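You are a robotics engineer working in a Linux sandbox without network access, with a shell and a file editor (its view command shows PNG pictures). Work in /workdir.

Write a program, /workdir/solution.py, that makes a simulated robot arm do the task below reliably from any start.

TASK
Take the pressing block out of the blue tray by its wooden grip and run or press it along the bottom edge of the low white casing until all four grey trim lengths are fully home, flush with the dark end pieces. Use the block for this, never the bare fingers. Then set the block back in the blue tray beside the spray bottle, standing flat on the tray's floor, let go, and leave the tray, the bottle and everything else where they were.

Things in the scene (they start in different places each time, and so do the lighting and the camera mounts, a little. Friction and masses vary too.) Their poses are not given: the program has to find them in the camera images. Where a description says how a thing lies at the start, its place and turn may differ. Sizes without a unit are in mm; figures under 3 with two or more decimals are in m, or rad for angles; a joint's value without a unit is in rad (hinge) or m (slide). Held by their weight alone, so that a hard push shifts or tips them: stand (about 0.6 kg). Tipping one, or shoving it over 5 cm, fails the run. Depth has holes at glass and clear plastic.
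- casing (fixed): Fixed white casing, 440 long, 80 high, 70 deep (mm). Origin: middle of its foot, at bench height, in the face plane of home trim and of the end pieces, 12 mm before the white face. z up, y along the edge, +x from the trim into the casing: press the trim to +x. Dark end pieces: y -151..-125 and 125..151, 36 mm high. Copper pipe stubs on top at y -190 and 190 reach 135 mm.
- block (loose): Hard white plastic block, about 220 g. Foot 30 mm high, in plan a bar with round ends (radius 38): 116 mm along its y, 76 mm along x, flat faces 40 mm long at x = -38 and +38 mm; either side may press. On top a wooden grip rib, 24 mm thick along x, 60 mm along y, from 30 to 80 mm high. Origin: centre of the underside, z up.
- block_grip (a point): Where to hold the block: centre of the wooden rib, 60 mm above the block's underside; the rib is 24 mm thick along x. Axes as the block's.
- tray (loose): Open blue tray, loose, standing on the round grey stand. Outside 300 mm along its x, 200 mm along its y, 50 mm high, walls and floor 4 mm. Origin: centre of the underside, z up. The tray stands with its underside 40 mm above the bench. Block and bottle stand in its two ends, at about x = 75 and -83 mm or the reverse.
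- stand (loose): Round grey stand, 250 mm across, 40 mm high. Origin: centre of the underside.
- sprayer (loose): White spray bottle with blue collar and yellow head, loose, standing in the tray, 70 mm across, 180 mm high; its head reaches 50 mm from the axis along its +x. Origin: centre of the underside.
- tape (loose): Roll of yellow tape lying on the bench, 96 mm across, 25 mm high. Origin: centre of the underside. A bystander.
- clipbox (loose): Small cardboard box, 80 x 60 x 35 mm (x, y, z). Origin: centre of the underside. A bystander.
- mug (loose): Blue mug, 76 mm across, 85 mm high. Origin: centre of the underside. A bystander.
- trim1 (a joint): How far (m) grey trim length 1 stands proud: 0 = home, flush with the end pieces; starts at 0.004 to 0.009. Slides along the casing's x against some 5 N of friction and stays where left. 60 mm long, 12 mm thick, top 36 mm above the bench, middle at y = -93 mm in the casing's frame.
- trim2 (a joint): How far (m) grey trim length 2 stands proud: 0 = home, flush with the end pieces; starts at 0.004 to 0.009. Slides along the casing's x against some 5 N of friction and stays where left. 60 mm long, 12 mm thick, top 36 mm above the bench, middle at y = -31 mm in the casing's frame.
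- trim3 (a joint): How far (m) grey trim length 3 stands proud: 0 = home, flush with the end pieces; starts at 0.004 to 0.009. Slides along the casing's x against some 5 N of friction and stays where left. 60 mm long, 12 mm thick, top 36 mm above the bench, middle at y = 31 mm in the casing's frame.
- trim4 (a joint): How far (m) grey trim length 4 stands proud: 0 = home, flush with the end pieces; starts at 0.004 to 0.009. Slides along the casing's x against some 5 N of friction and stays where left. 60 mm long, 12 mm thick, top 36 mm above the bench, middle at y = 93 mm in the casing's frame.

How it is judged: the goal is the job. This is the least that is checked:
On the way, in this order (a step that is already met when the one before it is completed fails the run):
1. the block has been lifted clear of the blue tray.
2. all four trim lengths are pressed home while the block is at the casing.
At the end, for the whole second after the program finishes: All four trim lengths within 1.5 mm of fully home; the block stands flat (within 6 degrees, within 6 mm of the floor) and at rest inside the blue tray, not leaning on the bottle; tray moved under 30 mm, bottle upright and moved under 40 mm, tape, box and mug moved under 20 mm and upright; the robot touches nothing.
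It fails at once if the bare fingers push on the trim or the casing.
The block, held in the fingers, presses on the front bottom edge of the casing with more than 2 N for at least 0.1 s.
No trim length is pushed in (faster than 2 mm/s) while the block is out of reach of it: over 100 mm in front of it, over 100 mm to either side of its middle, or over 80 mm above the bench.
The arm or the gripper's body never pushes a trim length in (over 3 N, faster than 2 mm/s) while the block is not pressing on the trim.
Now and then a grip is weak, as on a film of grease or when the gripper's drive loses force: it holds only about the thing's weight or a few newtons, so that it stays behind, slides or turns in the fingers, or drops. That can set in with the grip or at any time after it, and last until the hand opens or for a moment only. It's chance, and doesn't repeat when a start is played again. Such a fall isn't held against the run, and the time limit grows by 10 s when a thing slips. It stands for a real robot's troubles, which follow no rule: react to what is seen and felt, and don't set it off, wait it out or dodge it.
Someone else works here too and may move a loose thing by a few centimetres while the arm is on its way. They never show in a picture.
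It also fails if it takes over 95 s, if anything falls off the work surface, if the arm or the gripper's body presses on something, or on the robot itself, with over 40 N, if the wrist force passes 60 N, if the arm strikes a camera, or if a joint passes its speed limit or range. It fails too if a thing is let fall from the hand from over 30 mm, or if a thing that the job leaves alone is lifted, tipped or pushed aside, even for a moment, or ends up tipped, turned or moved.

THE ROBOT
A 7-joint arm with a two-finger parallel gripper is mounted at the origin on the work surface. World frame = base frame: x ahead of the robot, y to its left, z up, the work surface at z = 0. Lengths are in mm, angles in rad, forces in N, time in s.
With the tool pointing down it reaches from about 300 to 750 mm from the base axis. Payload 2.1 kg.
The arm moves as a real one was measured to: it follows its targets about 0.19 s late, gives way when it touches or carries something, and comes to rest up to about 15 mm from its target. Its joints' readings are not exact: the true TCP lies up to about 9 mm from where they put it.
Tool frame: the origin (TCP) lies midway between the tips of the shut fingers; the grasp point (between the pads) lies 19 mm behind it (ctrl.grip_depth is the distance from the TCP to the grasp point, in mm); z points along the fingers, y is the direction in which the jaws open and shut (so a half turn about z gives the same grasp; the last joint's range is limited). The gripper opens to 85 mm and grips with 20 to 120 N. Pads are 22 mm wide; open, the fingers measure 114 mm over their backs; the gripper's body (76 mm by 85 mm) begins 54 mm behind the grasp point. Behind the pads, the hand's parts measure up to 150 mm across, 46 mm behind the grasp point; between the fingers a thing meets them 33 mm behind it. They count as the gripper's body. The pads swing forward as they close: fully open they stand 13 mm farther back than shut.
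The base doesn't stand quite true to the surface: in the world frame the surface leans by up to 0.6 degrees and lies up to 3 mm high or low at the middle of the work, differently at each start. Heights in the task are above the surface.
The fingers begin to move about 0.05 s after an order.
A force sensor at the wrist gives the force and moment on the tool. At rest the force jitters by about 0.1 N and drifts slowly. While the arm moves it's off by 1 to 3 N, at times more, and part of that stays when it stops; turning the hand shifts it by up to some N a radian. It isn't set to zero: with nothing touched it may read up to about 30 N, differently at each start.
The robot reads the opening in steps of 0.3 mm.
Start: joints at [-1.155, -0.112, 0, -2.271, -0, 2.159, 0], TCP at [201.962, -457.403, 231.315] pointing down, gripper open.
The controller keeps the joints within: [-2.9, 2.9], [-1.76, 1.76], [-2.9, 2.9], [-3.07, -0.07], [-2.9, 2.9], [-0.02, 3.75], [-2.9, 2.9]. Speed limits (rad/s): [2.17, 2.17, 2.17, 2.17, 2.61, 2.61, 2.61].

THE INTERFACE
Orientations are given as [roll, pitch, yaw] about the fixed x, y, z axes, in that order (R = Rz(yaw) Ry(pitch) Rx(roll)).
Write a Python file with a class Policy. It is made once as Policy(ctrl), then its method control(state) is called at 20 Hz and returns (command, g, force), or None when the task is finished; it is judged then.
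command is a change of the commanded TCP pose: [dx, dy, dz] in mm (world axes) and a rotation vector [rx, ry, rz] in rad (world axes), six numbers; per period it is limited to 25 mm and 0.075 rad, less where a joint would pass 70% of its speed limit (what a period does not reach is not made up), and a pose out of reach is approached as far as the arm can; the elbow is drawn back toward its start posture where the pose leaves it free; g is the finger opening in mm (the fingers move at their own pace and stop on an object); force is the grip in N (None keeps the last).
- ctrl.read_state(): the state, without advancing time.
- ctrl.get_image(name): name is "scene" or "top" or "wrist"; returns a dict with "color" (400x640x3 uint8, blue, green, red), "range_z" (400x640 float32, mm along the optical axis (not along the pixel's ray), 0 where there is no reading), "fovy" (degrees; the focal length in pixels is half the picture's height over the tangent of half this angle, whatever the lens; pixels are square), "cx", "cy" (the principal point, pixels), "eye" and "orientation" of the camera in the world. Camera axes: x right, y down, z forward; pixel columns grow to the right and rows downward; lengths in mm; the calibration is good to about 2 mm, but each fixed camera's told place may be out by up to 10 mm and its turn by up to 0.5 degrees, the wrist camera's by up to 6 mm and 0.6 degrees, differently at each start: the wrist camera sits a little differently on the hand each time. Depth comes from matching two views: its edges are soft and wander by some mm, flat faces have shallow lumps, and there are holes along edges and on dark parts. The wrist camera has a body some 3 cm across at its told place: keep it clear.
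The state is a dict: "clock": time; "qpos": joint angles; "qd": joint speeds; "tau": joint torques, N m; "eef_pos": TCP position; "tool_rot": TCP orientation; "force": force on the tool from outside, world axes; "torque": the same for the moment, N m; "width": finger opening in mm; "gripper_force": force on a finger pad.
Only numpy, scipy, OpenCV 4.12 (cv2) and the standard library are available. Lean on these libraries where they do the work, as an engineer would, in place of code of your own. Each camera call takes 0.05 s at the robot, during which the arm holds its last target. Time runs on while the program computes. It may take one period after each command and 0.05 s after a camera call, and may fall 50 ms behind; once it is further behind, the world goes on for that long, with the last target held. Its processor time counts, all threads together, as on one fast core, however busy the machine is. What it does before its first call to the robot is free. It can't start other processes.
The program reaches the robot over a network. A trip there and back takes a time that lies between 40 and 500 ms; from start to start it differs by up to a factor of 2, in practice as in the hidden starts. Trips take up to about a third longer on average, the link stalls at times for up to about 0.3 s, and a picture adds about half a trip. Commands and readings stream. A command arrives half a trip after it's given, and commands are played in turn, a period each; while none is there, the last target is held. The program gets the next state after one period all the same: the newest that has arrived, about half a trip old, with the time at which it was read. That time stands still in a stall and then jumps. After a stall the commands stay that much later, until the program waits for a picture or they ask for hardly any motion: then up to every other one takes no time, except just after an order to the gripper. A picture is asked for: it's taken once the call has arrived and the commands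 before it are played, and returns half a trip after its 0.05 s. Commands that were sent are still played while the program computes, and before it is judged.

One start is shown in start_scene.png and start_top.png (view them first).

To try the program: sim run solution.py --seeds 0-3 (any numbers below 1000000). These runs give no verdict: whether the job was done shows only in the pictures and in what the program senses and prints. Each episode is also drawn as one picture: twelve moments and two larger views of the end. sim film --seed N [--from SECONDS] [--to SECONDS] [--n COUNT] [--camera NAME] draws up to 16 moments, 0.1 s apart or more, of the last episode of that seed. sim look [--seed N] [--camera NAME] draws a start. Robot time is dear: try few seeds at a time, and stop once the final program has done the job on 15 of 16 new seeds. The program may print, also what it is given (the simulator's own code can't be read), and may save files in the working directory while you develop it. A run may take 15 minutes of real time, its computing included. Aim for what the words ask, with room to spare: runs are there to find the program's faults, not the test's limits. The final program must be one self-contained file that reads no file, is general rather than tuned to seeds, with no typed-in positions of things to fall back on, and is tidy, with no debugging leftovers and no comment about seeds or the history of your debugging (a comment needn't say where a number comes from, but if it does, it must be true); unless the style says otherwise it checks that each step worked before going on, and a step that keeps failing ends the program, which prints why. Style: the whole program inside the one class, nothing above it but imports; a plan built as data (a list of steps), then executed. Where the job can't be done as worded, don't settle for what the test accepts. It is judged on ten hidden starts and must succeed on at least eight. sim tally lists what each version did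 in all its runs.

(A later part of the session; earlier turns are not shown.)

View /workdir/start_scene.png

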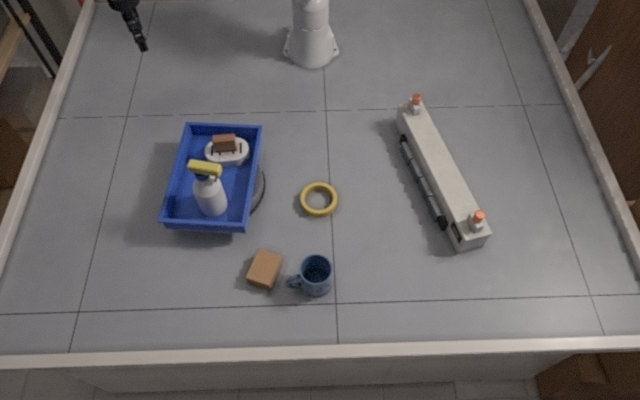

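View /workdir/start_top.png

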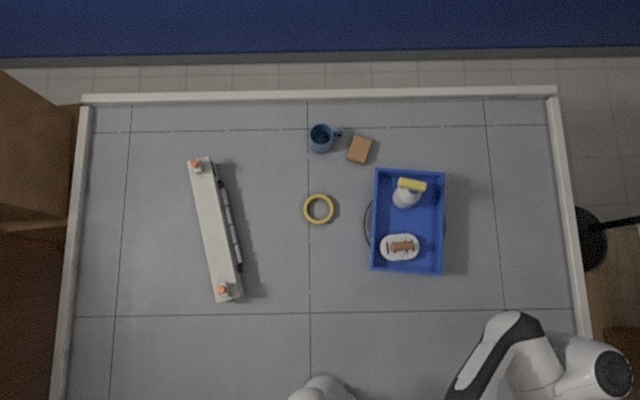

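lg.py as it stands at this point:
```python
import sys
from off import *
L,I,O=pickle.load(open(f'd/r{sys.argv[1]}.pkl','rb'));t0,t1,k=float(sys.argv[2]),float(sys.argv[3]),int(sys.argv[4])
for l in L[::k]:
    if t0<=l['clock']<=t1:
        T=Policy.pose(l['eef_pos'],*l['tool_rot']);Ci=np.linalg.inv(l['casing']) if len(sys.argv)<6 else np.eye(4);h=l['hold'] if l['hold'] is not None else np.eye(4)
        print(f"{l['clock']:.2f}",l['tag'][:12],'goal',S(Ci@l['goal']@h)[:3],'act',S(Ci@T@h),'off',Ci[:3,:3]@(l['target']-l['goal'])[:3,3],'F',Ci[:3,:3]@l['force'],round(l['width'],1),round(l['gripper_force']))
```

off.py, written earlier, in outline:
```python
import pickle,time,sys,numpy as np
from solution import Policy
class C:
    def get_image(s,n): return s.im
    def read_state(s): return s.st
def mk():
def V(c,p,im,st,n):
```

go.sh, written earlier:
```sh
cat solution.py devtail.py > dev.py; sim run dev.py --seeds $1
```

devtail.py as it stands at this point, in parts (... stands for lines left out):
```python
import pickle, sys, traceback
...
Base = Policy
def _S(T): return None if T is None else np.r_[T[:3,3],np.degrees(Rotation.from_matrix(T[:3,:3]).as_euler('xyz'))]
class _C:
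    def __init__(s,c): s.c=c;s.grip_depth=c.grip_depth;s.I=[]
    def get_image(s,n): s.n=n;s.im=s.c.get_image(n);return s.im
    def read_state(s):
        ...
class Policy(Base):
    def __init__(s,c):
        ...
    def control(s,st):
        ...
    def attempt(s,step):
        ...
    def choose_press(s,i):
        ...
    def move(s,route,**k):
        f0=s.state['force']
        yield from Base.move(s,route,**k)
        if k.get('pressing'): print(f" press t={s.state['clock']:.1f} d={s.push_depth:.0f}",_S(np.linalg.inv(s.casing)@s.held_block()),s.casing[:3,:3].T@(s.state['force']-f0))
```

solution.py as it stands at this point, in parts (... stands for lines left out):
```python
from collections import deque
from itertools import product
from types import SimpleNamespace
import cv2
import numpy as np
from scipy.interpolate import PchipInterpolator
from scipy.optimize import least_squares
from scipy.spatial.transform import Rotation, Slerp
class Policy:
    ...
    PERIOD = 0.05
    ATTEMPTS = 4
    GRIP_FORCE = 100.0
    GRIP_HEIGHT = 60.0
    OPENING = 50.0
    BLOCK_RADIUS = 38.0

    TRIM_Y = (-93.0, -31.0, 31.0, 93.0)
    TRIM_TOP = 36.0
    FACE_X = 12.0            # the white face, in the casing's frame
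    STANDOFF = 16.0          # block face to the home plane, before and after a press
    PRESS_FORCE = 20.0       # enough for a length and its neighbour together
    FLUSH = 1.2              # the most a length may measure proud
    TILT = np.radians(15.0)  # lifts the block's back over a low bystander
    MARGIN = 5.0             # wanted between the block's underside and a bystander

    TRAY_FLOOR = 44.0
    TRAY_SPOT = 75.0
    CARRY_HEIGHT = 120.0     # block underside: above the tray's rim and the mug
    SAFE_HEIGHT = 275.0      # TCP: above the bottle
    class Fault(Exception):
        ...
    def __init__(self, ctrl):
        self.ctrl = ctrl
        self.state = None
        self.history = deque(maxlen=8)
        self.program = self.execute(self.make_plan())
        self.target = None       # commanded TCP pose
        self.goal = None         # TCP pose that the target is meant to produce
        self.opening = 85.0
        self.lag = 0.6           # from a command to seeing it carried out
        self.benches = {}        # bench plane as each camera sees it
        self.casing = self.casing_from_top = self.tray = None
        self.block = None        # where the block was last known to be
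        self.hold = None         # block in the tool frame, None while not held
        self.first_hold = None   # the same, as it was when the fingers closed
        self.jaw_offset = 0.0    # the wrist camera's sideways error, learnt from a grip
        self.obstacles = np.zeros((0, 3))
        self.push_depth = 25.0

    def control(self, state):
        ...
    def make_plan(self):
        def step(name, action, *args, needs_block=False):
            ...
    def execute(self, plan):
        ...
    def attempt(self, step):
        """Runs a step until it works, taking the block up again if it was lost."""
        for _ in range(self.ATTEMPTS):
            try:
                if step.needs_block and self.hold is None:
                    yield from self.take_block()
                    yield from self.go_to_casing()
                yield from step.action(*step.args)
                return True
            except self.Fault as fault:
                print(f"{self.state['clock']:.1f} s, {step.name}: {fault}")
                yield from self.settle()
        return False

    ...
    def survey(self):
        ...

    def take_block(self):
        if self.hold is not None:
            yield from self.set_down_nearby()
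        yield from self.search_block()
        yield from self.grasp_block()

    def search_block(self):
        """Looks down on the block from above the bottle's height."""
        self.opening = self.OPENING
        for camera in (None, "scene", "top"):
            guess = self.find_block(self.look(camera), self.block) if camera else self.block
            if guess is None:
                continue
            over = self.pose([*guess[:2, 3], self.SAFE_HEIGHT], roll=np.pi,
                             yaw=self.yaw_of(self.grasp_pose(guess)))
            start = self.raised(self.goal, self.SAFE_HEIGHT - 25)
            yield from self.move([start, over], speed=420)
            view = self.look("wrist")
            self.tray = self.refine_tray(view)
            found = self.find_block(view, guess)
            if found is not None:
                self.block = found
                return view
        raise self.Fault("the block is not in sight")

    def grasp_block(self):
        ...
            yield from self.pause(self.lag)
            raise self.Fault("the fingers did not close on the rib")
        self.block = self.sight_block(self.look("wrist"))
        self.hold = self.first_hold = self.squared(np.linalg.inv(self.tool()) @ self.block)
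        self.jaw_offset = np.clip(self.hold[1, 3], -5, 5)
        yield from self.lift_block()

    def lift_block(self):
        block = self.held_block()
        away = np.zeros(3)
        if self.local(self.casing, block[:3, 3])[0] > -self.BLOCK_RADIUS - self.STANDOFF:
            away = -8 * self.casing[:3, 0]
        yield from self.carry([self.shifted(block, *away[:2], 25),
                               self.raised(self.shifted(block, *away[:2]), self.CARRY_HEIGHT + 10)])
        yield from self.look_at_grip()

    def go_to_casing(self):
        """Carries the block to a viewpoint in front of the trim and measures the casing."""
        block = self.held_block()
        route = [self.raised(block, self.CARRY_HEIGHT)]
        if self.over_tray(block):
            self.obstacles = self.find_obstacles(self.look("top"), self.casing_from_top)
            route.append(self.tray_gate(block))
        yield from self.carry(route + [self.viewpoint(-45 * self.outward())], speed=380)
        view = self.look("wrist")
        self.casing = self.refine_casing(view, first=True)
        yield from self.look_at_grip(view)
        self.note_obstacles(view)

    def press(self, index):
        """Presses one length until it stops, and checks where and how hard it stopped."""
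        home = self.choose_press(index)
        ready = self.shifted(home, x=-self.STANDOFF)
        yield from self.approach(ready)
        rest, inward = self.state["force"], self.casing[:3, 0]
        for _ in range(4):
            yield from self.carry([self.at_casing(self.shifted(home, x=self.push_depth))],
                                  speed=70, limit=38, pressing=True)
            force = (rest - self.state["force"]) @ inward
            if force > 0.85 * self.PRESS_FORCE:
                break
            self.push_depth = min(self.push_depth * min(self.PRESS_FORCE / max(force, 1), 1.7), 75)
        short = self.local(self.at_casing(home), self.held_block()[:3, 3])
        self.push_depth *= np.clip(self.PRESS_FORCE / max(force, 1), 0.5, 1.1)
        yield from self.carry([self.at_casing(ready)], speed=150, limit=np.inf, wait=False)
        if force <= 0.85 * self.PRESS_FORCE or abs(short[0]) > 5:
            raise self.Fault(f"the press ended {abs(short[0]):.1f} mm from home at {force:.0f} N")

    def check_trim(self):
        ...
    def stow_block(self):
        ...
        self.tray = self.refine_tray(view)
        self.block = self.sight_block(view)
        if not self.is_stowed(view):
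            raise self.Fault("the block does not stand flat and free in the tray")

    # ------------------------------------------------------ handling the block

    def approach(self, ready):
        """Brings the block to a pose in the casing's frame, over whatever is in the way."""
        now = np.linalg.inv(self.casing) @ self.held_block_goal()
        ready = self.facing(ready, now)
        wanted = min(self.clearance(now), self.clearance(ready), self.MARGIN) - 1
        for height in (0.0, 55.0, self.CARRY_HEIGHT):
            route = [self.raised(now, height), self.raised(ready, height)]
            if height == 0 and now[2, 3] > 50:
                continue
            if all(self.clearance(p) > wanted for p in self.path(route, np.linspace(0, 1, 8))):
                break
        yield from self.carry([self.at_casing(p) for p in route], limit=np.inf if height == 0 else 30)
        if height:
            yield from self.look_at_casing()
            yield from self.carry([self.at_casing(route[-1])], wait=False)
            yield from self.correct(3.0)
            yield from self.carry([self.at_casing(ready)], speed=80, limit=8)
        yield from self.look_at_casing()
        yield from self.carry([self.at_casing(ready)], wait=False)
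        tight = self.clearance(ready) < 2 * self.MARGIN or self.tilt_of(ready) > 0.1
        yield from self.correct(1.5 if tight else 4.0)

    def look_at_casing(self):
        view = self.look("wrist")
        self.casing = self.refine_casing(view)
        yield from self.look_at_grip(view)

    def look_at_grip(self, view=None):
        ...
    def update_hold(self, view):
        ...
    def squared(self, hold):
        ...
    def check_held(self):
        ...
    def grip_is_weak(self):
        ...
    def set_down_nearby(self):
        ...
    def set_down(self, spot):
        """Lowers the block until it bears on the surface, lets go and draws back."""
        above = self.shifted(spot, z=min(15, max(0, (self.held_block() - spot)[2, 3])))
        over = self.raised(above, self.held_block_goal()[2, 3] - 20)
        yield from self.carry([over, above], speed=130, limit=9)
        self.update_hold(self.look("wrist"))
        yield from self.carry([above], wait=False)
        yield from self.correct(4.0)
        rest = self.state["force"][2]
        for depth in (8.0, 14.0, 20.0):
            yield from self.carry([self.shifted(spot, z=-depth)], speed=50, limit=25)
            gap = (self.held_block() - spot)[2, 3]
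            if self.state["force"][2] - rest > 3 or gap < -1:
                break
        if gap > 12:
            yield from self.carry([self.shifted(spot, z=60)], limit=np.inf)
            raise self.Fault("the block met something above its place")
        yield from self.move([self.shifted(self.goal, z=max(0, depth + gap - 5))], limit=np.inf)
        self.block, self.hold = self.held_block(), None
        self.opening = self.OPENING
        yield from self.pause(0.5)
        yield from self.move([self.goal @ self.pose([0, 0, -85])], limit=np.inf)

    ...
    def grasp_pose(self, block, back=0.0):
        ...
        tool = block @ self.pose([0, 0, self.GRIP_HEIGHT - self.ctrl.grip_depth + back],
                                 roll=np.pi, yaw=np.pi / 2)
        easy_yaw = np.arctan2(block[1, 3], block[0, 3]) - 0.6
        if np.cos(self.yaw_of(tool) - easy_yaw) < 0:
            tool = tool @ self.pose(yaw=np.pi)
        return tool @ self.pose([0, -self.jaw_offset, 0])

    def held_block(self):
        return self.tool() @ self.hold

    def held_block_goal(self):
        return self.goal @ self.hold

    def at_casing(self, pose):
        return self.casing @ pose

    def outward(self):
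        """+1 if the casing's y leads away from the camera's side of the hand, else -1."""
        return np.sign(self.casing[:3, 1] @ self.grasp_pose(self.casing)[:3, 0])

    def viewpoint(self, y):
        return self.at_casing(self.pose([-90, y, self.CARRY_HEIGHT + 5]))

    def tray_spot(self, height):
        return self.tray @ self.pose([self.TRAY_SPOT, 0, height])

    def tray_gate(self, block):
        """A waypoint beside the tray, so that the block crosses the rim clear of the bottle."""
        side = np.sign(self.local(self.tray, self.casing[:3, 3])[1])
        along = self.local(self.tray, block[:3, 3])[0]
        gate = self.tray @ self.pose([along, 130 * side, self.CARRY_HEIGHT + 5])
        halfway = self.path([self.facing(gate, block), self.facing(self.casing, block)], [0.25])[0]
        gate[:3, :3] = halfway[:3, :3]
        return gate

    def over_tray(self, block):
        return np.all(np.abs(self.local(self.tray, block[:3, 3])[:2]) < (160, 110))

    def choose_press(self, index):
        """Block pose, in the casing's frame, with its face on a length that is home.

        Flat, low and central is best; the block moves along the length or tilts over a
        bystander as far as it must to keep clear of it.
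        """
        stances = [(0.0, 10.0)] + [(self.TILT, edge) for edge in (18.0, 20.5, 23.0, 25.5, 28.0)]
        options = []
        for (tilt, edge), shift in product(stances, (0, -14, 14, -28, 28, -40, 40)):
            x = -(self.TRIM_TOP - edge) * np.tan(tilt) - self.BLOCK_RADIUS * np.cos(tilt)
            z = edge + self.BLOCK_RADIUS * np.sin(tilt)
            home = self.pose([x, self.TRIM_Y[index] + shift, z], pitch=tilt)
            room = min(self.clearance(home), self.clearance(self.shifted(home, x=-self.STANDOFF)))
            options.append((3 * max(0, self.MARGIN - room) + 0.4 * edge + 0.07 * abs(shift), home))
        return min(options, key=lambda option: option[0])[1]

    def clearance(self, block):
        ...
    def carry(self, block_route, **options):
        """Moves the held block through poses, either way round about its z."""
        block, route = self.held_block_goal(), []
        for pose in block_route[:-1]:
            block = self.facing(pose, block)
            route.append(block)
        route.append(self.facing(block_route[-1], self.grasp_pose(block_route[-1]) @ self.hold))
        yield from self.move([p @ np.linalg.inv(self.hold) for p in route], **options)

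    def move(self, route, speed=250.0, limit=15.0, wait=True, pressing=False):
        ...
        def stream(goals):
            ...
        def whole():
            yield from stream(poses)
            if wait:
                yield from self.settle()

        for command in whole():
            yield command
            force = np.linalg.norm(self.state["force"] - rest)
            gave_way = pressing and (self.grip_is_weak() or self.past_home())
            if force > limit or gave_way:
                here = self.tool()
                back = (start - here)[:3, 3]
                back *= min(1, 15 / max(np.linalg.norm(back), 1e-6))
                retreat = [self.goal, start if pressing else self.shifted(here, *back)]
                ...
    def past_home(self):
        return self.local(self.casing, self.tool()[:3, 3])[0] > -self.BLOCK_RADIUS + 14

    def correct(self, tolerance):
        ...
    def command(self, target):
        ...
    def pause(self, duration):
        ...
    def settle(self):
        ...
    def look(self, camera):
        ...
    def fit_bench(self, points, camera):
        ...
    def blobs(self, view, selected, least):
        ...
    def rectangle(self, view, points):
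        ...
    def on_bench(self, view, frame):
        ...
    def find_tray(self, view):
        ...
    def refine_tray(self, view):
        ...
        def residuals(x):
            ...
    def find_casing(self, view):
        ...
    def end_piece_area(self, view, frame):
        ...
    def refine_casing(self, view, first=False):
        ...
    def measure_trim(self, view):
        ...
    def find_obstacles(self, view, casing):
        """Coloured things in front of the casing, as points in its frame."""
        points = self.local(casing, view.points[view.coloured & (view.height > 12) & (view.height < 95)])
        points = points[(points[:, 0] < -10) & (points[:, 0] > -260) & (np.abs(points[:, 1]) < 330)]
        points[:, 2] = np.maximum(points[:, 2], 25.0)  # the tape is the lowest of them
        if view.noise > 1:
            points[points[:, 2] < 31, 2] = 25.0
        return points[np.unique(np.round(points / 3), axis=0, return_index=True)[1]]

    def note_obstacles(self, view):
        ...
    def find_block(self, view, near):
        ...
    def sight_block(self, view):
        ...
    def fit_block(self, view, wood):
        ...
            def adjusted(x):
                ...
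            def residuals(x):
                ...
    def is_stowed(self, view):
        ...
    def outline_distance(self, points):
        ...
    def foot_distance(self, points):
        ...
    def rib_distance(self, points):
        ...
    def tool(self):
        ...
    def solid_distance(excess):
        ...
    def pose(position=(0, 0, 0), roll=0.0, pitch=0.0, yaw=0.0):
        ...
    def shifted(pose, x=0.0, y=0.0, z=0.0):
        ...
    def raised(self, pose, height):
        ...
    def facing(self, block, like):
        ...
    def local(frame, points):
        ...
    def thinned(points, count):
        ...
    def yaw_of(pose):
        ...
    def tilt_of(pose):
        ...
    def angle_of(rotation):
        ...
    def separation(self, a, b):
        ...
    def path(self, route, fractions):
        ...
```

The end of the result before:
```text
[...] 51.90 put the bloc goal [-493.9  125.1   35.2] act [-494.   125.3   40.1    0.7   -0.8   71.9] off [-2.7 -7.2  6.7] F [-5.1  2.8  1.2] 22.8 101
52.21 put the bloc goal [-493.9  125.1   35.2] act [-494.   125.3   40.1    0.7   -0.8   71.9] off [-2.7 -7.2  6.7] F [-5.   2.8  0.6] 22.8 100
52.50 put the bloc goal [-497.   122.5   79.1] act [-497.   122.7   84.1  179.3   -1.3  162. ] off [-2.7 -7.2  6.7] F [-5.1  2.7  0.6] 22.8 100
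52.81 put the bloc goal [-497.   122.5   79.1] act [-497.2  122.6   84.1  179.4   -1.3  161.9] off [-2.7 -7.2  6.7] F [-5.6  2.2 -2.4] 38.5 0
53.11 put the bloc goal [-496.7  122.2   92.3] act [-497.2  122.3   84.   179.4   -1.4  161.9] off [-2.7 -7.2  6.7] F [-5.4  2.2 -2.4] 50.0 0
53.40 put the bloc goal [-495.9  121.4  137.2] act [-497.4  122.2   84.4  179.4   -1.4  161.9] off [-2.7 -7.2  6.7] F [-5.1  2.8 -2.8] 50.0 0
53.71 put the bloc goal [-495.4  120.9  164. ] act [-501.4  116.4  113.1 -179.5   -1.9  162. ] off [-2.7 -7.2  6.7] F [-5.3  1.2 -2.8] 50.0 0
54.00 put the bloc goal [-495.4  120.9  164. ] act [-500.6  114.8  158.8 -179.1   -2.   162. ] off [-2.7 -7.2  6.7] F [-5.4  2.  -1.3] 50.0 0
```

```bash
cd /workdir; cat > ed.py <<'E'
def edit(pairs):
    s=open('solution.py').read()
    for a,b in pairs:
        if isinstance(a,tuple):
            i=s.index(a[0]);j=s.index(a[1],i);s=s[:i]+b+s[j:]
        else:
            assert s.count(a)==1,(s.count(a),a);s=s.replace(a,b)
    open('solution.py','w').write(s)
E
python3 - <<'E'
from ed import edit
edit([
('self.push_depth = 25.0','self.push_depth = 38.0   # how far past home the target goes in a press\n        self.casing_measured = False'),
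('''                    yield from self.take_block()
                    yield from self.go_to_casing()
''','''                    yield from self.take_block()
                    if step.action != self.go_to_casing:
                        yield from self.go_to_casing()
'''),
('''        self.casing_measured = False''','''        self.casing_measured = False'''),
(('    def search_block','        for camera in'),'''    def search_block(self):
        """Finds the block: right under the hand, or else from above the bottle's height."""
        self.opening = self.OPENING
        hand = self.tool()
        if np.linalg.norm((hand - self.block)[:2, 3]) < 60:
            view = self.look("wrist")
            found = self.find_block(view, self.block)
            if found is not None:
                self.block = found
                if np.linalg.norm((hand - found)[:2, 3]) < (30 if self.over_tray(found) else 100):
                    self.tray = self.refine_tray(view)
                    yield from self.move([self.raised(self.goal, found[2, 3] + 100)], wait=False)
                    return view
'''),
(('    def lift_block','    def press('),'''    def lift_block(self):
        block = self.held_block_goal()
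        if self.local(self.casing, block[:3, 3])[0] > -self.BLOCK_RADIUS - self.STANDOFF:
            block = self.shifted(block, *(-6 * self.casing[:3, 0]))
        height = self.CARRY_HEIGHT + 8 if self.over_tray(block) else block[2, 3] + 60
        yield from self.carry([self.raised(block, height)])
        yield from self.look_at_grip()

    def go_to_casing(self):
        """Carries the block to a viewpoint in front of the trim and measures the casing."""
        block = self.held_block()
        if self.over_tray(block):
            self.obstacles = self.find_obstacles(self.look("top"), self.casing_from_top)
        elif self.casing_measured and self.angle_of(
                block[:3, :3].T @ self.easy(self.casing)[:3, :3]) < 0.5:
            return
        yield from self.transfer(self.viewpoint(-45 * self.outward()))
        view = self.look("wrist")
        self.casing = self.refine_casing(view, first=True)
        self.casing_measured = True
        self.note_obstacles(view)
        yield from self.look_at_grip(view)

'''),
('''        yield from self.carry([self.at_casing(ready)], speed=150, limit=np.inf, wait=False)
''','''        yield from self.carry([self.at_casing(self.shifted(ready, z=4))], limit=np.inf, wait=False)
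'''),
(('''        block = self.held_block()
        hover = ''','''        view = self.look("wrist")
        self.tray = self.refine_tray(view)
        self.update_hold'''),'''        yield from self.transfer(self.tray_spot(self.CARRY_HEIGHT))
'''),
(('    def approach','    def look_at_casing'),'''    def transfer(self, destination):
        """Carries the block high up, crossing the tray's rim sideways, clear of the bottle."""
        start, end = self.raised(self.held_block_goal(), self.CARRY_HEIGHT), self.easy(destination)
        middle = self.path([start, end], [0.5])[0]
        if self.over_tray(start) != self.over_tray(end):
            inside, outside = (start, end) if self.over_tray(start) else (end, start)
            along = self.local(self.tray, inside[:3, 3])[0]
            side = np.sign(self.local(self.tray, outside[:3, 3])[1])
            middle[:2, 3] = (self.tray @ (along, 140 * side, 0, 1))[:2]
        yield from self.carry([start, middle, end], speed=380)

    def approach(self, ready):
        """Brings the block to a pose in the casing's frame, over whatever is in the way."""
        now = np.linalg.inv(self.casing) @ self.held_block_goal()
        ready = self.facing(ready, now)
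        level = max(now[2, 3], ready[2, 3])
        heights = [0.0, level + 10] if level < 48 else []
        for height in heights + [55.0, self.CARRY_HEIGHT]:
            route = [self.raised(now, height), self.raised(ready, height)]
            # The arm dips by some mm on the move.
            if all(self.clearance(self.shifted(p, z=-8)) > 2
                   for p in self.path(route, np.linspace(0, 1, 8))):
                break
        yield from self.carry([self.at_casing(p) for p in route], speed=200 if height else 130, limit=32)
        yield from self.look_at_casing()
        if height:
            yield from self.carry([self.at_casing(route[-1])], wait=False)
            yield from self.correct(4.0)
            yield from self.carry([self.at_casing(ready)], speed=70, limit=8)
        else:
            yield from self.carry([self.at_casing(ready)], wait=False)
        yield from self.correct(2.0 if self.tilt_of(ready) > 0.1 else 5.0)

'''),
('''        over = self.raised(above, self.held_block_goal()[2, 3] - 20)
        yield from self.carry([over, above], speed=130, limit=9)
''','''        over = self.raised(above, self.held_block_goal()[2, 3] - 10)
        yield from self.carry([over, above], speed=150, limit=9)
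'''),
('''    def held_block(self):''','''    def easy(self, block):
        """The block pose or its half turn, whichever suits the last joint."""
        return self.facing(block, self.grasp_pose(block) @ self.hold)

    def held_block(self):'''),
(('    def tray_gate','    def over_tray'),''),
('stances = [(0.0, 10.0)]','stances = [(0.0, 12.0)]'),
(('''        for pose in block_route[:-1]:''','''        def whole'''),'''        for pose in block_route:
            block = self.facing(pose, block)
            route.append(block @ np.linalg.inv(self.hold))
        yield from self.move(route, **options)

    def move(self, route, speed=250.0, limit=15.0, wait=True, pressing=False):
        """Moves the TCP smoothly through poses; backs off if the force changes by over limit."""
        route = [self.goal] + route
        length = sum(self.separation(a, b) for a, b in zip(route, route[1:]))
        count = int(np.ceil(max(1.5 * length / speed, np.sqrt(length / 150)) / self.PERIOD))
        phase = np.arange(1, count + 1) / max(count, 1)
        poses = self.path(route, phase * phase * (3 - 2 * phase)) if length > 0.5 else []
        rest, start = self.state["force"], self.goal
        # Corrections hold only near where they were made, so they fade on a long move.
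        fade = 0.9 if length > 250 else 1.0

        def stream(goals):
            for goal in goals:
                twist = Rotation.from_matrix(self.target[:3, :3] @ self.goal[:3, :3].T) ** fade
                target = self.shifted(goal, *((self.target - self.goal)[:3, 3] * (fade, fade, 1)))
                target[:3, :3] = twist.as_matrix() @ goal[:3, :3]
                self.goal = goal
                yield self.command(target)

'''),
])
E
sh go.sh 25,22,49 || true
```

```text
seed 25: ran (72.19 s, 0.36 s of it while the program computed)
  peaks (forces smoothed over 0.04 s; joint_speed as a share of its limit): {'wrist_N': 22.34, 'joint_speed': 0.4}
  printed:
     press t=21.6 d=38 [-35.9 -93.9  13.6   0.5  -1.4 179.9] [-14.1   0.9   2.6]
     press t=22.4 d=54 [-35.7 -94.   14.4   0.3  -2.5 179.9] [-5.4  1.   0.9]
     press t=28.0 d=55 [-36.3 -29.4  13.8   0.4  -1.3 179.7] [-22.4  -0.2   1.1]
     choose 2 [-38.   3.  12.   0.   0.   0.] 9.9
     press t=32.3 d=49 [-36.3   5.9  13.5   0.2  -0.8 179.6] [-21.    0.6   1.3]
     choose 3 [-38.8  93.   37.8   0.   15.    0. ] 7.2
    39.7 s, press trim 4: the grip gave way
     choose 3 [-38.8  93.   37.8   0.   15.    0. ] 7.2
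    46.5 s, press trim 4: the grip gave way
     choose 3 [-38.8  93.   37.8   0.   15.    0. ] 7.2
    53.4 s, press trim 4: the grip gave way
     choose 3 [-38.8  93.   37.8   0.   15.    0. ] 7.2
    59.8 s, press trim 4: the grip gave way
    Stopped: could not press trim 4.
    LOG 354316 0.0 0.4 11.6 14.3 23.1 28.7 33.0 60.4
seed 22: ran (75.94 s, 0.26 s of it while the program computed)
  peaks (forces smoothed over 0.04 s; joint_speed as a share of its limit): {'wrist_N': 22.64, 'joint_speed': 0.39}
  printed:
     press t=22.3 d=38 [-36.2 -97.6  14.    0.2  -1.3 179.9] [-13.3   0.5   1.6]
     press t=23.2 d=57 [-36.  -98.1  14.4   0.3  -2.5 179.8] [-6.1  1.1  1.5]
     press t=28.5 d=58 [ -36.   -32.9   12.9    0.4   -1.4 -179.9] [-22.6   1.3   1.6]
     choose 2 [-38.  31.  12.   0.   0.   0.] 9.9
     press t=33.0 d=52 [-36.4  29.3  13.6   0.4  -0.7 180. ] [-22.2   1.8   1.9]
     choose 3 [-40.2  93.   32.8   0.   15.    0. ] 4.7
     press t=40.1 d=47 [-35.5  91.5  36.9  -0.2 -17.1 179.4] [-15.5  -0.3   1.5]
    40.6 s, press trim 4: the grip gave way
     choose 3 [-40.2  93.   32.8   0.   15.    0. ] 4.7
    48.4 s, press trim 4: the grip gave way
     choose 3 [-40.2  93.   32.8   0.   15.    0. ] 4.7
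    56.2 s, press trim 4: the grip gave way
     choose 3 [-40.2  93.   32.8   0.   15.    0. ] 4.7
    64.1 s, press trim 4: the grip gave way
    Stopped: could not press trim 4.
    LOG 345235 0.0 0.3 11.4 14.5 23.9 29.3 33.7 64.7
seed 49: ran (51.86 s, 0.3 s of it while the program computed)
  peaks (forces smoothed over 0.04 s; joint_speed as a share of its limit): {'wrist_N': 22.16, 'joint_speed': 0.38}
  printed:
     choose 0 [-38. -65.  12.   0.   0.   0.] 6.2
     press t=19.6 d=38 [ -35.7  -65.5   14.2    0.3   -1.2 -179.9] [-13.5   2.3   3. ]
     press t=20.5 d=56 [ -35.5  -65.7   14.9    0.2   -2.4 -180. ] [-6.2  0.8  1.5]
     press t=25.6 d=57 [ -36.   -30.9   13.4    0.5   -1.7 -179.9] [-21.7   2.3   4.2]
     choose 2 [-38.  31.  12.   0.   0.   0.] 9.8
     press t=30.0 d=53 [ -36.4   32.5   13.2    0.2   -1.1 -180. ] [-21.4   1.4   3.7]
     choose 3 [-40.9  93.   30.3   0.   15.    0. ] 5.9
     press t=38.0 d=49 [-36.5  90.7  33.   -0.2 -17.7 179.7] [-16.2   0.8   2.9]
     press t=38.7 d=61 [-36.   90.7  33.8  -0.5 -18.5 179.7] [-4.1 -0.1  0.5]
    Trim proud by (mm): [-0.2  0.3  0.6  0.1]
    Done: the trim is home and the block is back in the tray.
    LOG 352565 0.0 0.3 9.1 12.3 21.2 26.3 30.7 39.5 41.5
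seed 22 drawn, picture: /workdir/pics/film_13_22.png
seed 25 drawn, picture: /workdir/pics/film_13_25.png
seed 49 drawn, picture: /workdir/pics/film_13_49.png
3 run
```

```bash
cd /workdir; python3 lg.py 354316 32 41 3; python3 - <<'E'
from off import *
import cv2
o=[]
for k in (354316,345235,352565):
    L,I,O=pickle.load(open(f'd/r{k}.pkl','rb'))
    a=np.zeros((660,400,3),'u1');a[:,380:]=255
    for p in O[np.argsort(O[:,2])]:
        cv2.circle(a,(int(380+p[0]*1.5),int(330+p[1]*1.5)),1,(0,255,255) if p[2]<26 else (0,0,255) if p[2]<35 else (255,100,0),-1)
    print(O[:,0].max())
    im=[i for i in I if i[0]=='wrist' and i[1]=='press trim 4'][0][2]['color']
    im2=[i for i in I if i[0]=='wrist' and i[1].startswith('carry')][0][2]['color']
    o.append(np.hstack([a[:600],cv2.resize(im,(960,600)),cv2.resize(im2,(960,600))]))
cv2.imwrite('m.png',cv2.resize(np.vstack(o),None,fx=.8,fy=.8))
E
```

View /workdir/m.png

```text
32.09 press trim 3 goal [11.3  3.  12. ] act [-36.2   5.8  13.4   0.2  -0.7 179.6] off [7.8 0.7 8.8] F [-26.   -0.5  -0. ] 23.1 100
32.25 press trim 3 goal [11.3  3.  12. ] act [-36.2   5.8  13.5   0.2  -0.8 179.6] off [7.8 0.7 8.8] F [-25.9  -0.6  -0. ] 23.1 100
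32.40 press trim 3 goal [ 3.6  3.  12.5] act [-36.3   5.8  13.5   0.2  -0.8 179.6] off [7.8 0.7 8.8] F [-25.9  -0.6   0.1] 23.1 100
32.55 press trim 3 goal [-14.4   3.   13.6] act [-36.3   5.8  13.5   0.2  -0.8 179.6] off [7.8 0.7 8.8] F [-25.8  -0.6   0.2] 23.1 100
32.71 press trim 3 goal [-35.    3.   14.8] act [-36.4   5.8  13.5   0.2  -0.8 179.6] off [7.8 0.7 8.8] F [-24.4  -0.5   0. ] 23.1 100
32.86 press trim 3 goal [-50.4   3.   15.8] act [-36.8   5.8  13.5   0.2  -0.8 179.6] off [7.8 0.7 8.8] F [-19.3   0.6  -0.8] 23.1 100
33.00 press trim 4 goal [-54.    3.   17.3] act [-37.3   5.8  13.4   0.2  -0.8 179.5] off [7.8 0.7 8.8] F [-12.1   0.4  -1. ] 23.1 100
33.16 press trim 4 goal [-54.2   2.9  34.6] act [-38.1   5.9  13.3   0.   -0.3 179.3] off [7.8 0.7 8.8] F [-4.4 -1.3 -2. ] 23.1 100
33.30 press trim 4 goal [-54.5   3.5  47.9] act [-42.1   4.1  14.6   0.    0.2 179.2] off [7.8 0.7 8.8] F [-4.8 -1.  -1.8] 23.1 100
33.46 press trim 4 goal [-56.1  18.   48.2] act [-48.1   1.3  17.2   0.2   0.3 179. ] off [7.8 0.7 8.8] F [-5.3 -1.5 -2.8] 23.1 100
33.60 press trim 4 goal [-56.1  48.3  48.4] act [-48.4  -2.6  27.    0.9   0.5 179. ] off [7.8 0.7 8.8] F [-4.4 -1.6 -2.3] 23.1 100
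33.75 press trim 4 goal [-55.3  79.2  48.1] act [-48.3  -2.2  42.7   1.1   0.2 179.2] off [7.8 0.7 8.8] F [-5.4 -1.7  0.1] 23.1 100
33.91 press trim 4 goal [-54.8  93.   47.8] act [-48.1   9.4  49.    1.   -3.3 179.6] off [7.8 0.7 8.8] F [-5.9 -2.7 -1. ] 23.1 100
34.05 press trim 4 goal [-54.8  93.   47.8] act [-42.6  35.4  46.1   0.6  -7.4 179.7] off [7.8 0.7 8.8] F [-4.6 -1.8 -1.4] 23.1 100
34.20 press trim 4 goal [-54.8  93.   47.8] act [-36.5  66.6  44.3   0.5 -10.8 179.8] off [7.8 0.7 8.8] F [-3.6 -1.3 -0.6] 23.1 100
34.36 press trim 4 goal [-54.8  93.   47.8] act [-35.5  87.9  45.9   0.5 -12.3 179.8] off [7.8 0.7 8.8] F [-4.6 -0.1 -1.4] 23.1 100
34.51 press trim 4 goal [-54.8  93.   47.8] act [-38.7  92.5  46.6   0.5 -12.5 179.7] off [7.8 0.7 8.8] F [-5.  -0.9 -1.4] 23.1 100
34.66 press trim 4 goal [-54.8  93.   47.8] act [-40.6  92.2  46.7   0.5 -12.5 179.5] off [7.8 0.7 8.8] F [-4.9 -1.8 -1.4] 23.1 100
35.19 press trim 4 goal [-54.9  93.1  47.5] act [-41.1  92.4  45.3   0.6 -12.8 179.4] off [7.8 0.7 8.8] F [-4.8 -1.4 -1.4] 23.1 100
35.34 press trim 4 goal [-54.8  93.   47.8] act [-41.1  92.4  45.4   0.6 -12.8 179.4] off [-0.3  0.9 10.1] F [-4.9 -1.5 -1.5] 23.1 100
35.48 press trim 4 goal [-54.8  93.   47.8] act [-41.2  92.4  45.4   0.6 -12.8 179.4] off [-4.4  1.  10.8] F [-4.8 -1.5 -1.5] 23.1 100
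35.63 press trim 4 goal [-54.8  93.   47.8] act [-42.3  92.6  45.5   0.5 -13.  179.4] off [-4.4  1.  10.8] F [-4.2 -1.  -1.6] 23.1 100
35.79 press trim 4 goal [-54.8  93.   47.8] act [-51.1  94.2  46.7   0.1 -14.2 179.8] off [-4.4  1.  10.8] F [-4.7 -1.9 -1.9] 23.1 100
35.93 press trim 4 goal [-54.8  93.   47.8] act [-54.1  94.1  47.4   0.  -14.5 179.9] off [-4.4  1.  10.8] F [-4.7 -1.3 -1.4] 23.1 100
36.03 press trim 4 goal [-54.8  93.   45.2] act [-54.3  94.1  47.5   0.  -14.5 179.9] off [-4.4  1.  10.8] F [-4.8 -1.5 -1.7] 23.1 100
36.03 press trim 4 goal [-54.8  93.   38.6] act [-54.3  94.1  47.5   0.  -14.5 179.9] off [-4.4  1.  10.8] F [-4.8 -1.5 -1.7] 23.1 100
36.28 press trim 4 goal [-54.8  93.   37.8] act [-54.4  94.1  47.5   0.  -14.6 179.9] off [-4.4  1.  10.8] F [-4.7 -1.3 -1.9] 23.1 100
36.53 press trim 4 goal [-54.8  93.   37.8] act [-54.4  94.1  47.5   0.  -14.6 179.9] off [-4.4  1.  10.8] F [-4.6 -1.2 -1.6] 23.1 100
36.67 press trim 4 goal [-54.8  93.   37.8] act [ -54.9   94.3   47.3    0.   -14.7 -180. ] off [-4.4  1.  10.8] F [-4.6 -1.2 -1.4] 23.1 100
36.84 press trim 4 goal [-54.8  93.   37.8] act [ -56.1   96.    45.9   -0.2  -14.8 -179.9] off [-4.4  1.  10.8] F [-4.8 -1.3 -1.3] 23.1 100
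36.99 press trim 4 goal [-54.8  93.   37.8] act [ -56.4   96.5   45.4   -0.2  -14.9 -179.9] off [-3.8 -0.1  8.2] F [-4.8 -1.5 -1.2] 23.1 100
37.13 press trim 4 goal [-54.8  93.   37.8] act [ -56.5   96.4   45.4   -0.2  -14.9 -179.9] off [-2.7 -2.3  3.2] F [-4.8 -1.6 -1.3] 23.1 100
37.29 press trim 4 goal [-54.8  93.   37.8] act [ -56.5   96.4   45.4   -0.2  -14.9 -179.9] off [-2.7 -2.3  3.2] F [-4.7 -1.5 -1. ] 23.1 100
37.43 press trim 4 goal [-54.8  93.   37.8] act [ -57.5   96.9   43.8   -0.3  -15.1 -180. ] off [-2.7 -2.3  3.2] F [-4.7 -1.3 -0.7] 23.1 100
37.59 press trim 4 goal [-54.8  93.   37.8] act [-59.   98.9  39.7  -0.6 -15.5 180. ] off [-2.7 -2.3  3.2] F [-4.6 -1.5 -1.7] 23.1 100
37.73 press trim 4 goal [-54.8  93.   37.8] act [-59.4  99.6  38.2  -0.8 -15.5 180. ] off [-2.7 -2.3  3.2] F [-4.9 -1.4 -1.4] 23.1 100
37.88 press trim 4 goal [-54.8  93.   37.8] act [-59.4  99.6  38.2  -0.8 -15.5 180. ] off [ 1.4 -8.4  3. ] F [-5.  -1.5 -1.4] 23.1 100
37.98 press trim 4 goal [-54.8  93.   37.8] act [-59.3  99.6  38.2  -0.8 -15.5 180. ] off [ 1.4 -8.4  3. ] F [-5.  -1.5 -1.4] 23.1 100
38.18 press trim 4 goal [-54.8  93.   37.8] act [-58.5  98.3  38.3  -0.5 -15.4 180. ] off [ 1.4 -8.4  3. ] F [-4.8 -1.2 -2.1] 23.1 100
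38.34 press trim 4 goal [-54.8  93.   37.8] act [-56.   94.7  38.7  -0.  -15.  180. ] off [ 1.4 -8.4  3. ] F [-4.9 -1.5 -1.3] 23.1 100
38.48 press trim 4 goal [-54.6  93.   37.8] act [-55.5  93.7  38.7   0.  -15.  180. ] off [ 1.4 -8.4  3. ] F [-5.3 -1.4 -1.2] 23.1 100
38.64 press trim 4 goal [-51.4  93.   37.8] act [-55.6  93.6  38.4   0.  -15.  179.9] off [ 1.4 -8.4  3. ] F [-5.5 -1.2 -1.3] 23.1 100
38.78 press trim 4 goal [-45.   93.   37.8] act [-55.7  93.6  38.4   0.  -15.  179.9] off [ 1.4 -8.4  3. ] F [-5.4 -1.2 -1.4] 23.1 100
38.93 press trim 4 goal [-36.5  93.   37.8] act [-55.6  93.4  38.4   0.1 -15.  179.9] off [ 1.4 -8.4  3. ] F [-5.5 -1.  -1.4] 23.1 100
39.09 press trim 4 goal [-26.7  93.   37.8] act [-53.4  92.8  38.6   0.2 -14.9 179.9] off [ 1.4 -8.4  3. ] F [-6.1 -1.1 -1.5] 23.1 100
39.24 press trim 4 goal [-16.6  93.   37.8] act [-47.6  91.8  38.6   0.4 -14.9 180. ] off [ 1.4 -8.4  3. ] F [-5.  -1.  -1.6] 23.1 100
39.38 press trim 4 goal [-7.2 93.  37.8] act [ -39.9   90.5   38.4    0.7  -14.9 -180. ] off [ 1.4 -8.4  3. ] F [-6.  -1.7 -0.2] 23.1 100
39.54 press trim 4 goal [-15.   93.   37.8] act [-36.8  90.3  38.5   0.7 -15.1 180. ] off [ 1.4 -8.4  3. ] F [-10.2  -0.3   0.7] 23.1 100
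39.69 press trim 4 goal [-54.8  93.   37.8] act [-34.6  90.4  38.9   0.6 -15.5 179.9] off [ 1.4 -8.4  3. ] F [-14.   -1.4   0.7] 23.1 100
39.83 press trim 4 goal [-54.8  93.   37.8] act [-34.3  90.3  39.3   0.3 -16.1 179.8] off [ 1.4 -8.4  3. ] F [-16.8  -1.    1.5] 23.1 100
39.98 press trim 4 goal [-54.8  93.   37.8] act [-35.9  89.5  39.1   0.3 -16.2 179.6] off [ 1.4 -8.4  3. ] F [-3.9 -0.9 -1. ] 23.1 100
40.12 press trim 4 goal [-54.8  93.   37.8] act [-44.5  86.9  36.2   0.5 -15.8 179.1] off [ 1.4 -8.4  3. ] F [-4.7 -1.3 -1.8] 23.1 100
40.29 press trim 4 goal [-54.8  93.   37.8] act [-53.9  86.1  33.6   0.3 -15.7 178.7] off [ 1.4 -8.4  3. ] F [-5.4 -1.6 -1.9] 23.1 100
40.44 press trim 4 goal [-54.8  93.   42.3] act [-54.3  85.9  33.5   0.4 -15.7 178.7] off [ 1.4 -8.4  3. ] F [-4.7 -1.5 -1.6] 23.1 100
40.59 press trim 4 goal [-54.8  93.   47.8] act [-54.2  85.8  33.5   0.4 -15.7 178.7] off [ 1.4 -8.4  3. ] F [-5.  -1.5 -1.6] 23.1 100
40.73 press trim 4 goal [-54.8  93.   47.8] act [-54.2  85.7  33.5   0.4 -15.7 178.7] off [ 1.4 -8.4  3. ] F [-5.1 -1.3 -1.8] 23.1 100
40.89 press trim 4 goal [-54.8  93.   47.8] act [-53.6  84.4  36.    0.6 -15.6 178.7] off [ 1.4 -8.4  3. ] F [-4.7 -1.1 -2.6] 23.1 100
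-28.13072808032611
-45.232531124956914
-72.58965645283969
```

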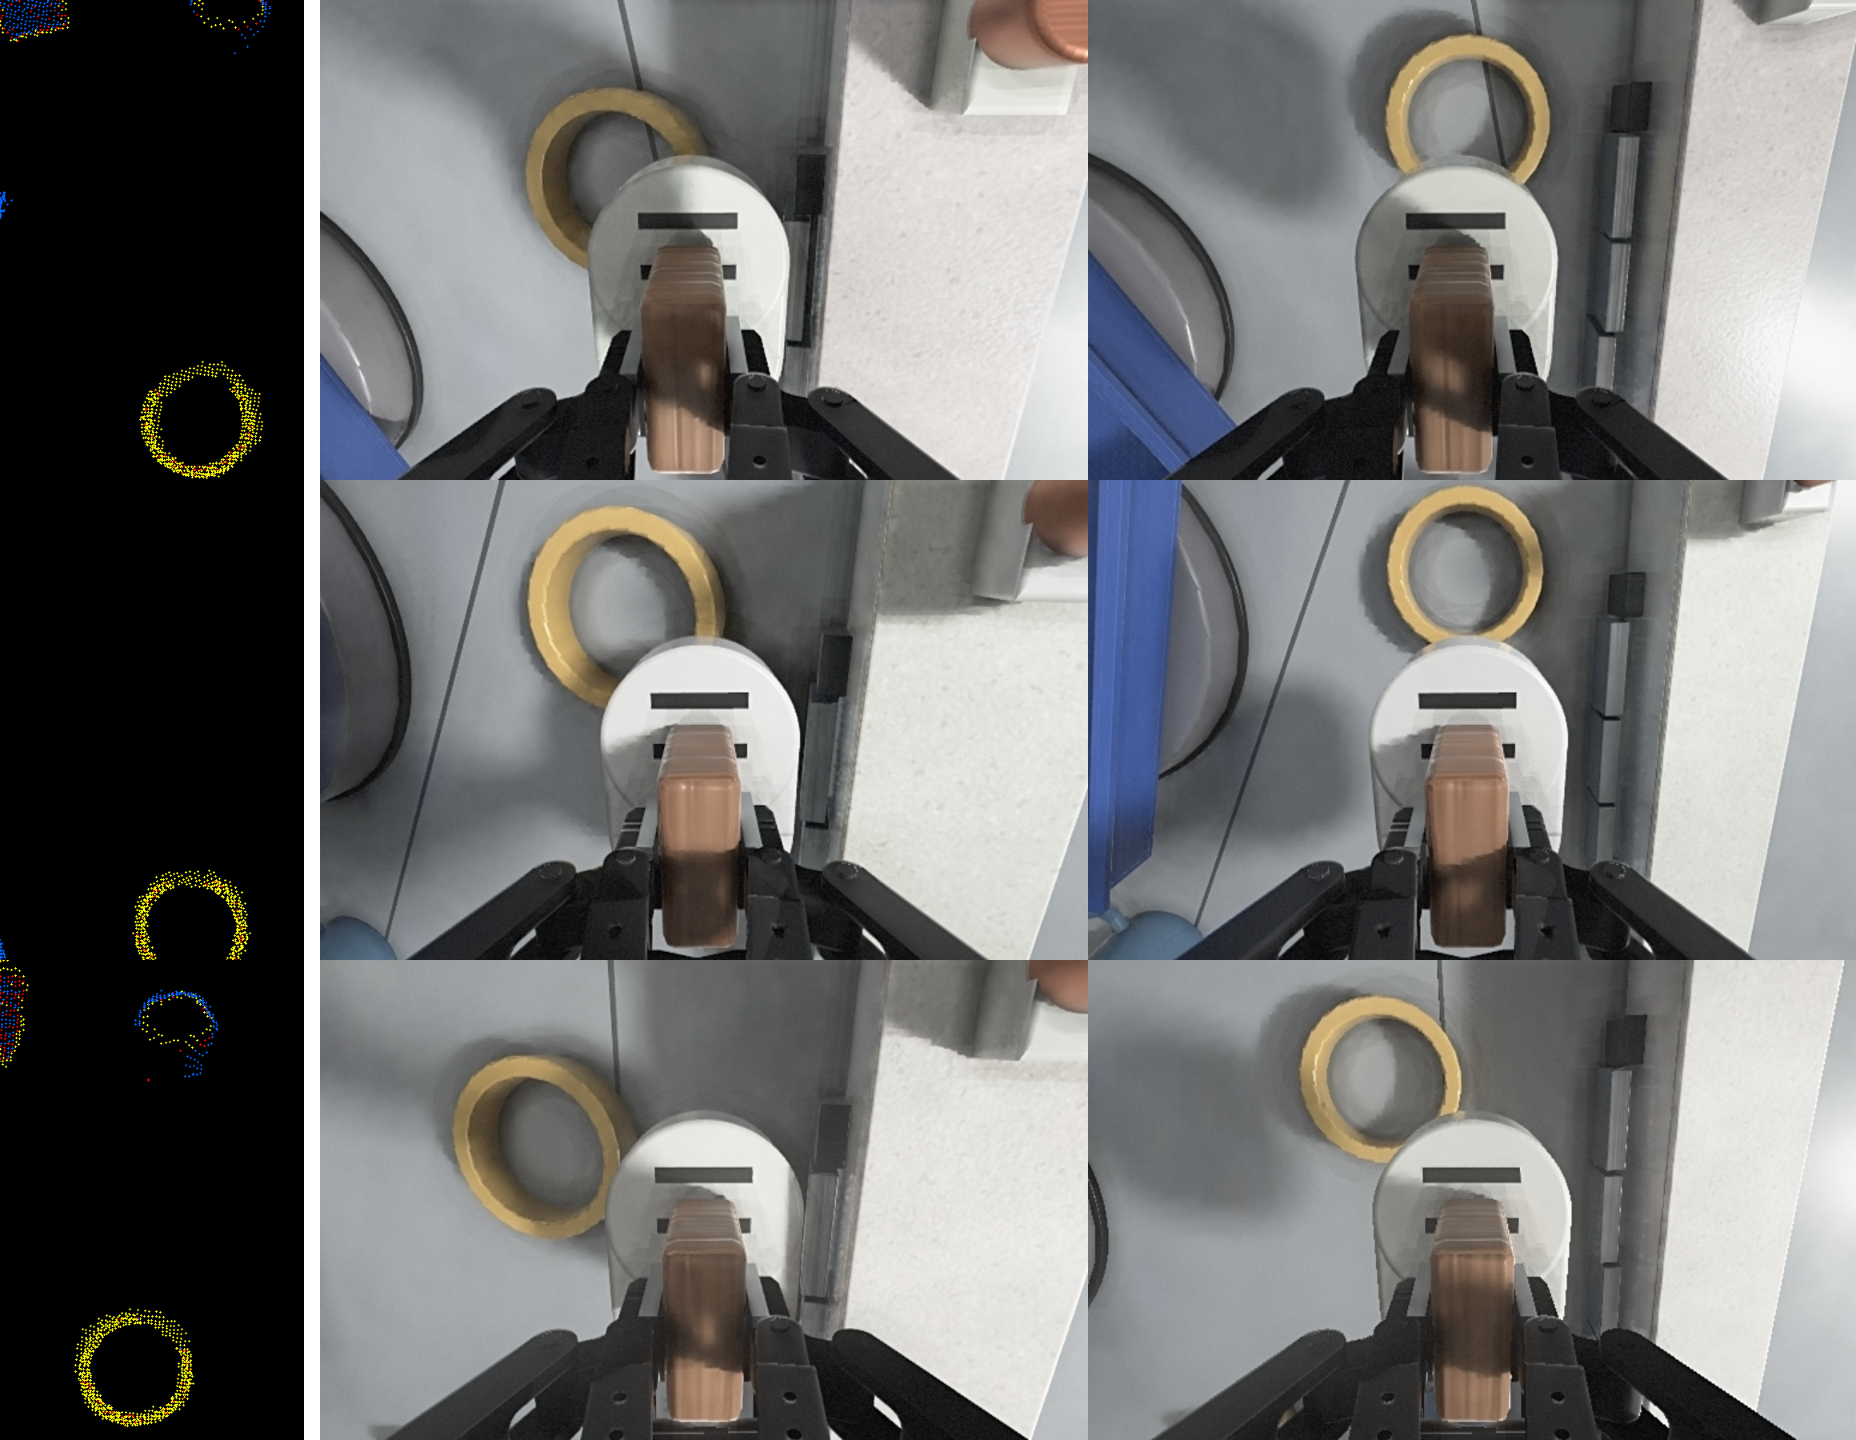

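```bash
cd /workdir; python3 - <<'E'
from ed import edit
edit([
('TILT = np.radians(15.0)','TILT = np.radians(12.0)'),
(('        rest, inward =','        if force <= 0.85'),'''        rest, inward = self.state["force"], self.casing[:3, 0]
        # The block rides up under load and dips when the load comes off.
        escape = self.at_casing(self.facing(self.shifted(ready, z=7), self.in_casing_frame()))
        for _ in range(4):
            yield from self.carry([self.at_casing(self.shifted(home, x=self.push_depth, z=-3))],
                                  speed=70, limit=38, escape=escape @ np.linalg.inv(self.hold))
            force = (rest - self.state["force"]) @ inward
            if force > 0.85 * self.PRESS_FORCE:
                break
            self.push_depth = min(self.push_depth * min(self.PRESS_FORCE / max(force, 1), 1.7), 75)
        short = self.local(self.at_casing(home), self.held_block()[:3, 3])
        self.push_depth *= np.clip(self.PRESS_FORCE / max(force, 1), 0.5, 1.1)
        yield from self.carry([escape], limit=np.inf, wait=False)
'''),
('''        now = np.linalg.inv(self.casing) @ self.held_block_goal()
        ready = self.facing(ready, now)
''','''        now = self.in_casing_frame()
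        ready = self.facing(ready, now)
'''),
('''        heights = [0.0, level + 10] if level < 48 else []
        for height in heights + [55.0, self.CARRY_HEIGHT]:
            route = [self.raised(now, height), self.raised(ready, height)]
''','''        # Tilting the hand throws the block toward the casing, so that is done farther back.
        back = 15.0 if self.tilt_of(ready) > self.tilt_of(now) + 0.1 else 0.0
        heights = [0.0, ready[2, 3] + 12] if level < 50 else []
        for height in heights + [55.0, self.CARRY_HEIGHT]:
            route = [self.raised(now, height), self.raised(self.shifted(ready, x=-back), height)]
'''),
('''            yield from self.carry([self.at_casing(route[-1])], wait=False)
            yield from self.correct(4.0)
''','''            yield from self.carry([self.at_casing(route[-1])], wait=False)
            yield from self.correct(4.0)
'''),
('''            yield from self.carry([self.at_casing(ready)], speed=70, limit=8)
''','''            yield from self.carry([self.at_casing(self.raised(ready, height - 10)),
                                   self.at_casing(ready)], speed=70, limit=8)
'''),
('''    def at_casing(self, pose):''','''    def in_casing_frame(self):
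        return np.linalg.inv(self.casing) @ self.held_block_goal()

    def at_casing(self, pose):'''),
('''wait=True, pressing=False):
        """Moves the TCP smoothly through poses; backs off if the force changes by over limit."""
''','''wait=True, escape=None):
        """Moves the TCP smoothly through poses; backs off if the force changes by over limit.

        A press gives an escape pose, which is also fled to if the grip gives way.
        """
'''),
('gave_way = pressing and','gave_way = escape is not None and'),
('start if pressing else self.shifted(here, *back)]','self.shifted(here, *back) if escape is None else escape]'),
('self.local(self.casing, self.tool()[:3, 3])[0] > -self.BLOCK_RADIUS + 14','self.local(self.casing, self.held_block()[:3, 3])[0] > -self.BLOCK_RADIUS + 8'),
('''        points[:, 2] = np.maximum(points[:, 2], 25.0)  # the tape is the lowest of them
        if view.noise > 1:
            points[points[:, 2] < 31, 2] = 25.0
''','''        points[points[:, 2] < 31, 2] = 25.0  # the tape's height: no bystander is lower
'''),
])
E
sed -i "s/k.get('pressing')/k.get('escape') is not None/" devtail.py; sh go.sh 25,65,32,2
```

```text
seed 25: ran (55.21 s, 0.26 s of it while the program computed)
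  peaks (forces smoothed over 0.04 s; joint_speed as a share of its limit): {'wrist_N': 22.19, 'joint_speed': 0.4}
  printed:
     press t=21.6 d=38 [-35.9 -94.3  12.    0.5  -1.4 179.9] [-14.1   0.6   2.9]
     press t=22.4 d=54 [-35.7 -94.6  12.5   0.4  -2.4 179.8] [-5.6  1.2  1.2]
     press t=27.9 d=55 [-36.2 -29.2  13.5   0.4  -1.4 179.8] [-21.9   0.4   2.5]
     choose 2 [-38.   3.  12.   0.   0.   0.] 9.9
     press t=32.3 d=50 [-36.1   6.   13.4   0.2  -0.9 179.6] [-21.1   0.9   3. ]
     choose 3 [-38.9  93.   35.9   0.   12.    0. ] 6.5
     press t=41.1 d=47 [-34.   89.5  36.3  -0.3 -14.6 179.8] [-17.1   0.8   4.5]
    Trim proud by (mm): [-0.   0.4 -0.1 -0.1]
    Done: the trim is home and the block is back in the tray.
    LOG 354316 0.0 0.4 11.6 14.3 23.1 28.6 33.0 41.8 44.1
seed 65: ran (48.53 s, 0.31 s of it while the program computed)
  peaks (forces smoothed over 0.04 s; joint_speed as a share of its limit): {'wrist_N': 24.3, 'joint_speed': 0.49}
  printed:
     choose 0 [-38. -79.  12.   0.   0.   0.] 8.7
     press t=19.6 d=38 [ -36.9  -79.3   11.     0.2   -1.5 -179.4] [-12.6   1.6   2.1]
     press t=20.5 d=60 [ -36.6  -79.2   11.8   -0.4   -3.  -179.6] [-7.9  0.7  1.1]
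     press t=25.8 d=59 [-36.3 -28.6  13.5  -0.2  -1.9 179.6] [-24.    0.6   4.7]
     press t=30.4 d=49 [-36.7  35.   11.4  -0.3  -1.2 179.5] [-22.2  -0.5   3.5]
     press t=34.8 d=44 [-36.6  99.8   9.   -0.7  -1.  179.4] [-20.6  -0.1   3. ]
    Trim proud by (mm): [-0.5 -0.3 -0.1  0. ]
    Done: the trim is home and the block is back in the tray.
    LOG 368661 0.0 0.3 10.2 13.3 21.2 26.6 31.1 35.5 37.5
seed 32: ran (69.53 s, 0.44 s of it while the program computed)
  peaks (forces smoothed over 0.04 s; joint_speed as a share of its limit): {'wrist_N': 26.73, 'joint_speed': 0.43}
  printed:
    11.1 s, take the block: the block is out of the fingers
     choose 0 [-39.4 -93.   33.4   0.   12.    0. ] 5.9
     press t=31.5 d=38 [ -36.  -100.4   33.5    0.3  -13.3 -179.6] [-13.2   0.2   2.5]
     press t=32.5 d=58 [ -35.1 -100.5   34.6   -0.1  -14.8 -179.7] [-6.1  0.2  0.7]
     choose 1 [-39.4 -31.   33.4   0.   12.    0. ] 5.9
     press t=40.6 d=60 [ -34.8  -37.9   35.1    0.   -15.5 -179.8] [-18.    0.4   4.1]
     choose 2 [-38.  71.  12.   0.   0.   0.] 5.6
     press t=50.0 d=66 [ -35.6   72.7    9.2   -0.6   -1.6 -179.9] [-26.8   2.6   5.7]
     press t=55.1 d=49 [-36.   97.7  12.8   0.1  -0.6 180. ] [-21.6   1.1   3.9]
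    Trim proud by (mm): [-0.5 -0.9  0.1  0.1]
    Done: the trim is home and the block is back in the tray.
    LOG 358864 0.0 0.3 19.3 22.8 33.2 41.4 50.7 55.8 57.9
seed 2: ran (47.81 s, 0.13 s of it while the program computed)
  peaks (forces smoothed over 0.04 s; joint_speed as a share of its limit): {'wrist_N': 23.94, 'joint_speed': 0.48}
  printed:
     press t=18.7 d=38 [ -36.1  -94.6   10.2    0.1   -1.7 -179.7] [-12.5   0.3   2.1]
     press t=19.6 d=61 [ -36.1  -94.7   11.1   -0.4   -3.3 -179.8] [-7.8  1.   1.8]
     press t=25.1 d=60 [-36.  -28.3  13.4  -0.3  -2.  179.7] [-24.    0.6   4.3]
     press t=29.6 d=50 [-36.3  34.6  13.2  -0.2  -1.2 179.7] [-21.4   0.6   4.8]
     press t=34.1 d=47 [-36.3  98.5  10.6  -0.6  -1.  179.4] [-21.5  -0.6   3.7]
    Trim proud by (mm): [ 0.5  0.1 -0.2 -0.2]
    Done: the trim is home and the block is back in the tray.
    LOG 349220 0.0 0.2 9.5 12.5 20.4 25.9 30.3 34.8 36.8
seed 2 drawn, picture: /workdir/pics/film_17_2.png
seed 25 drawn, picture: /workdir/pics/film_17_25.png
seed 32 drawn, picture: /workdir/pics/film_17_32.png
seed 65 drawn, picture: /workdir/pics/film_17_65.png
4 run
```

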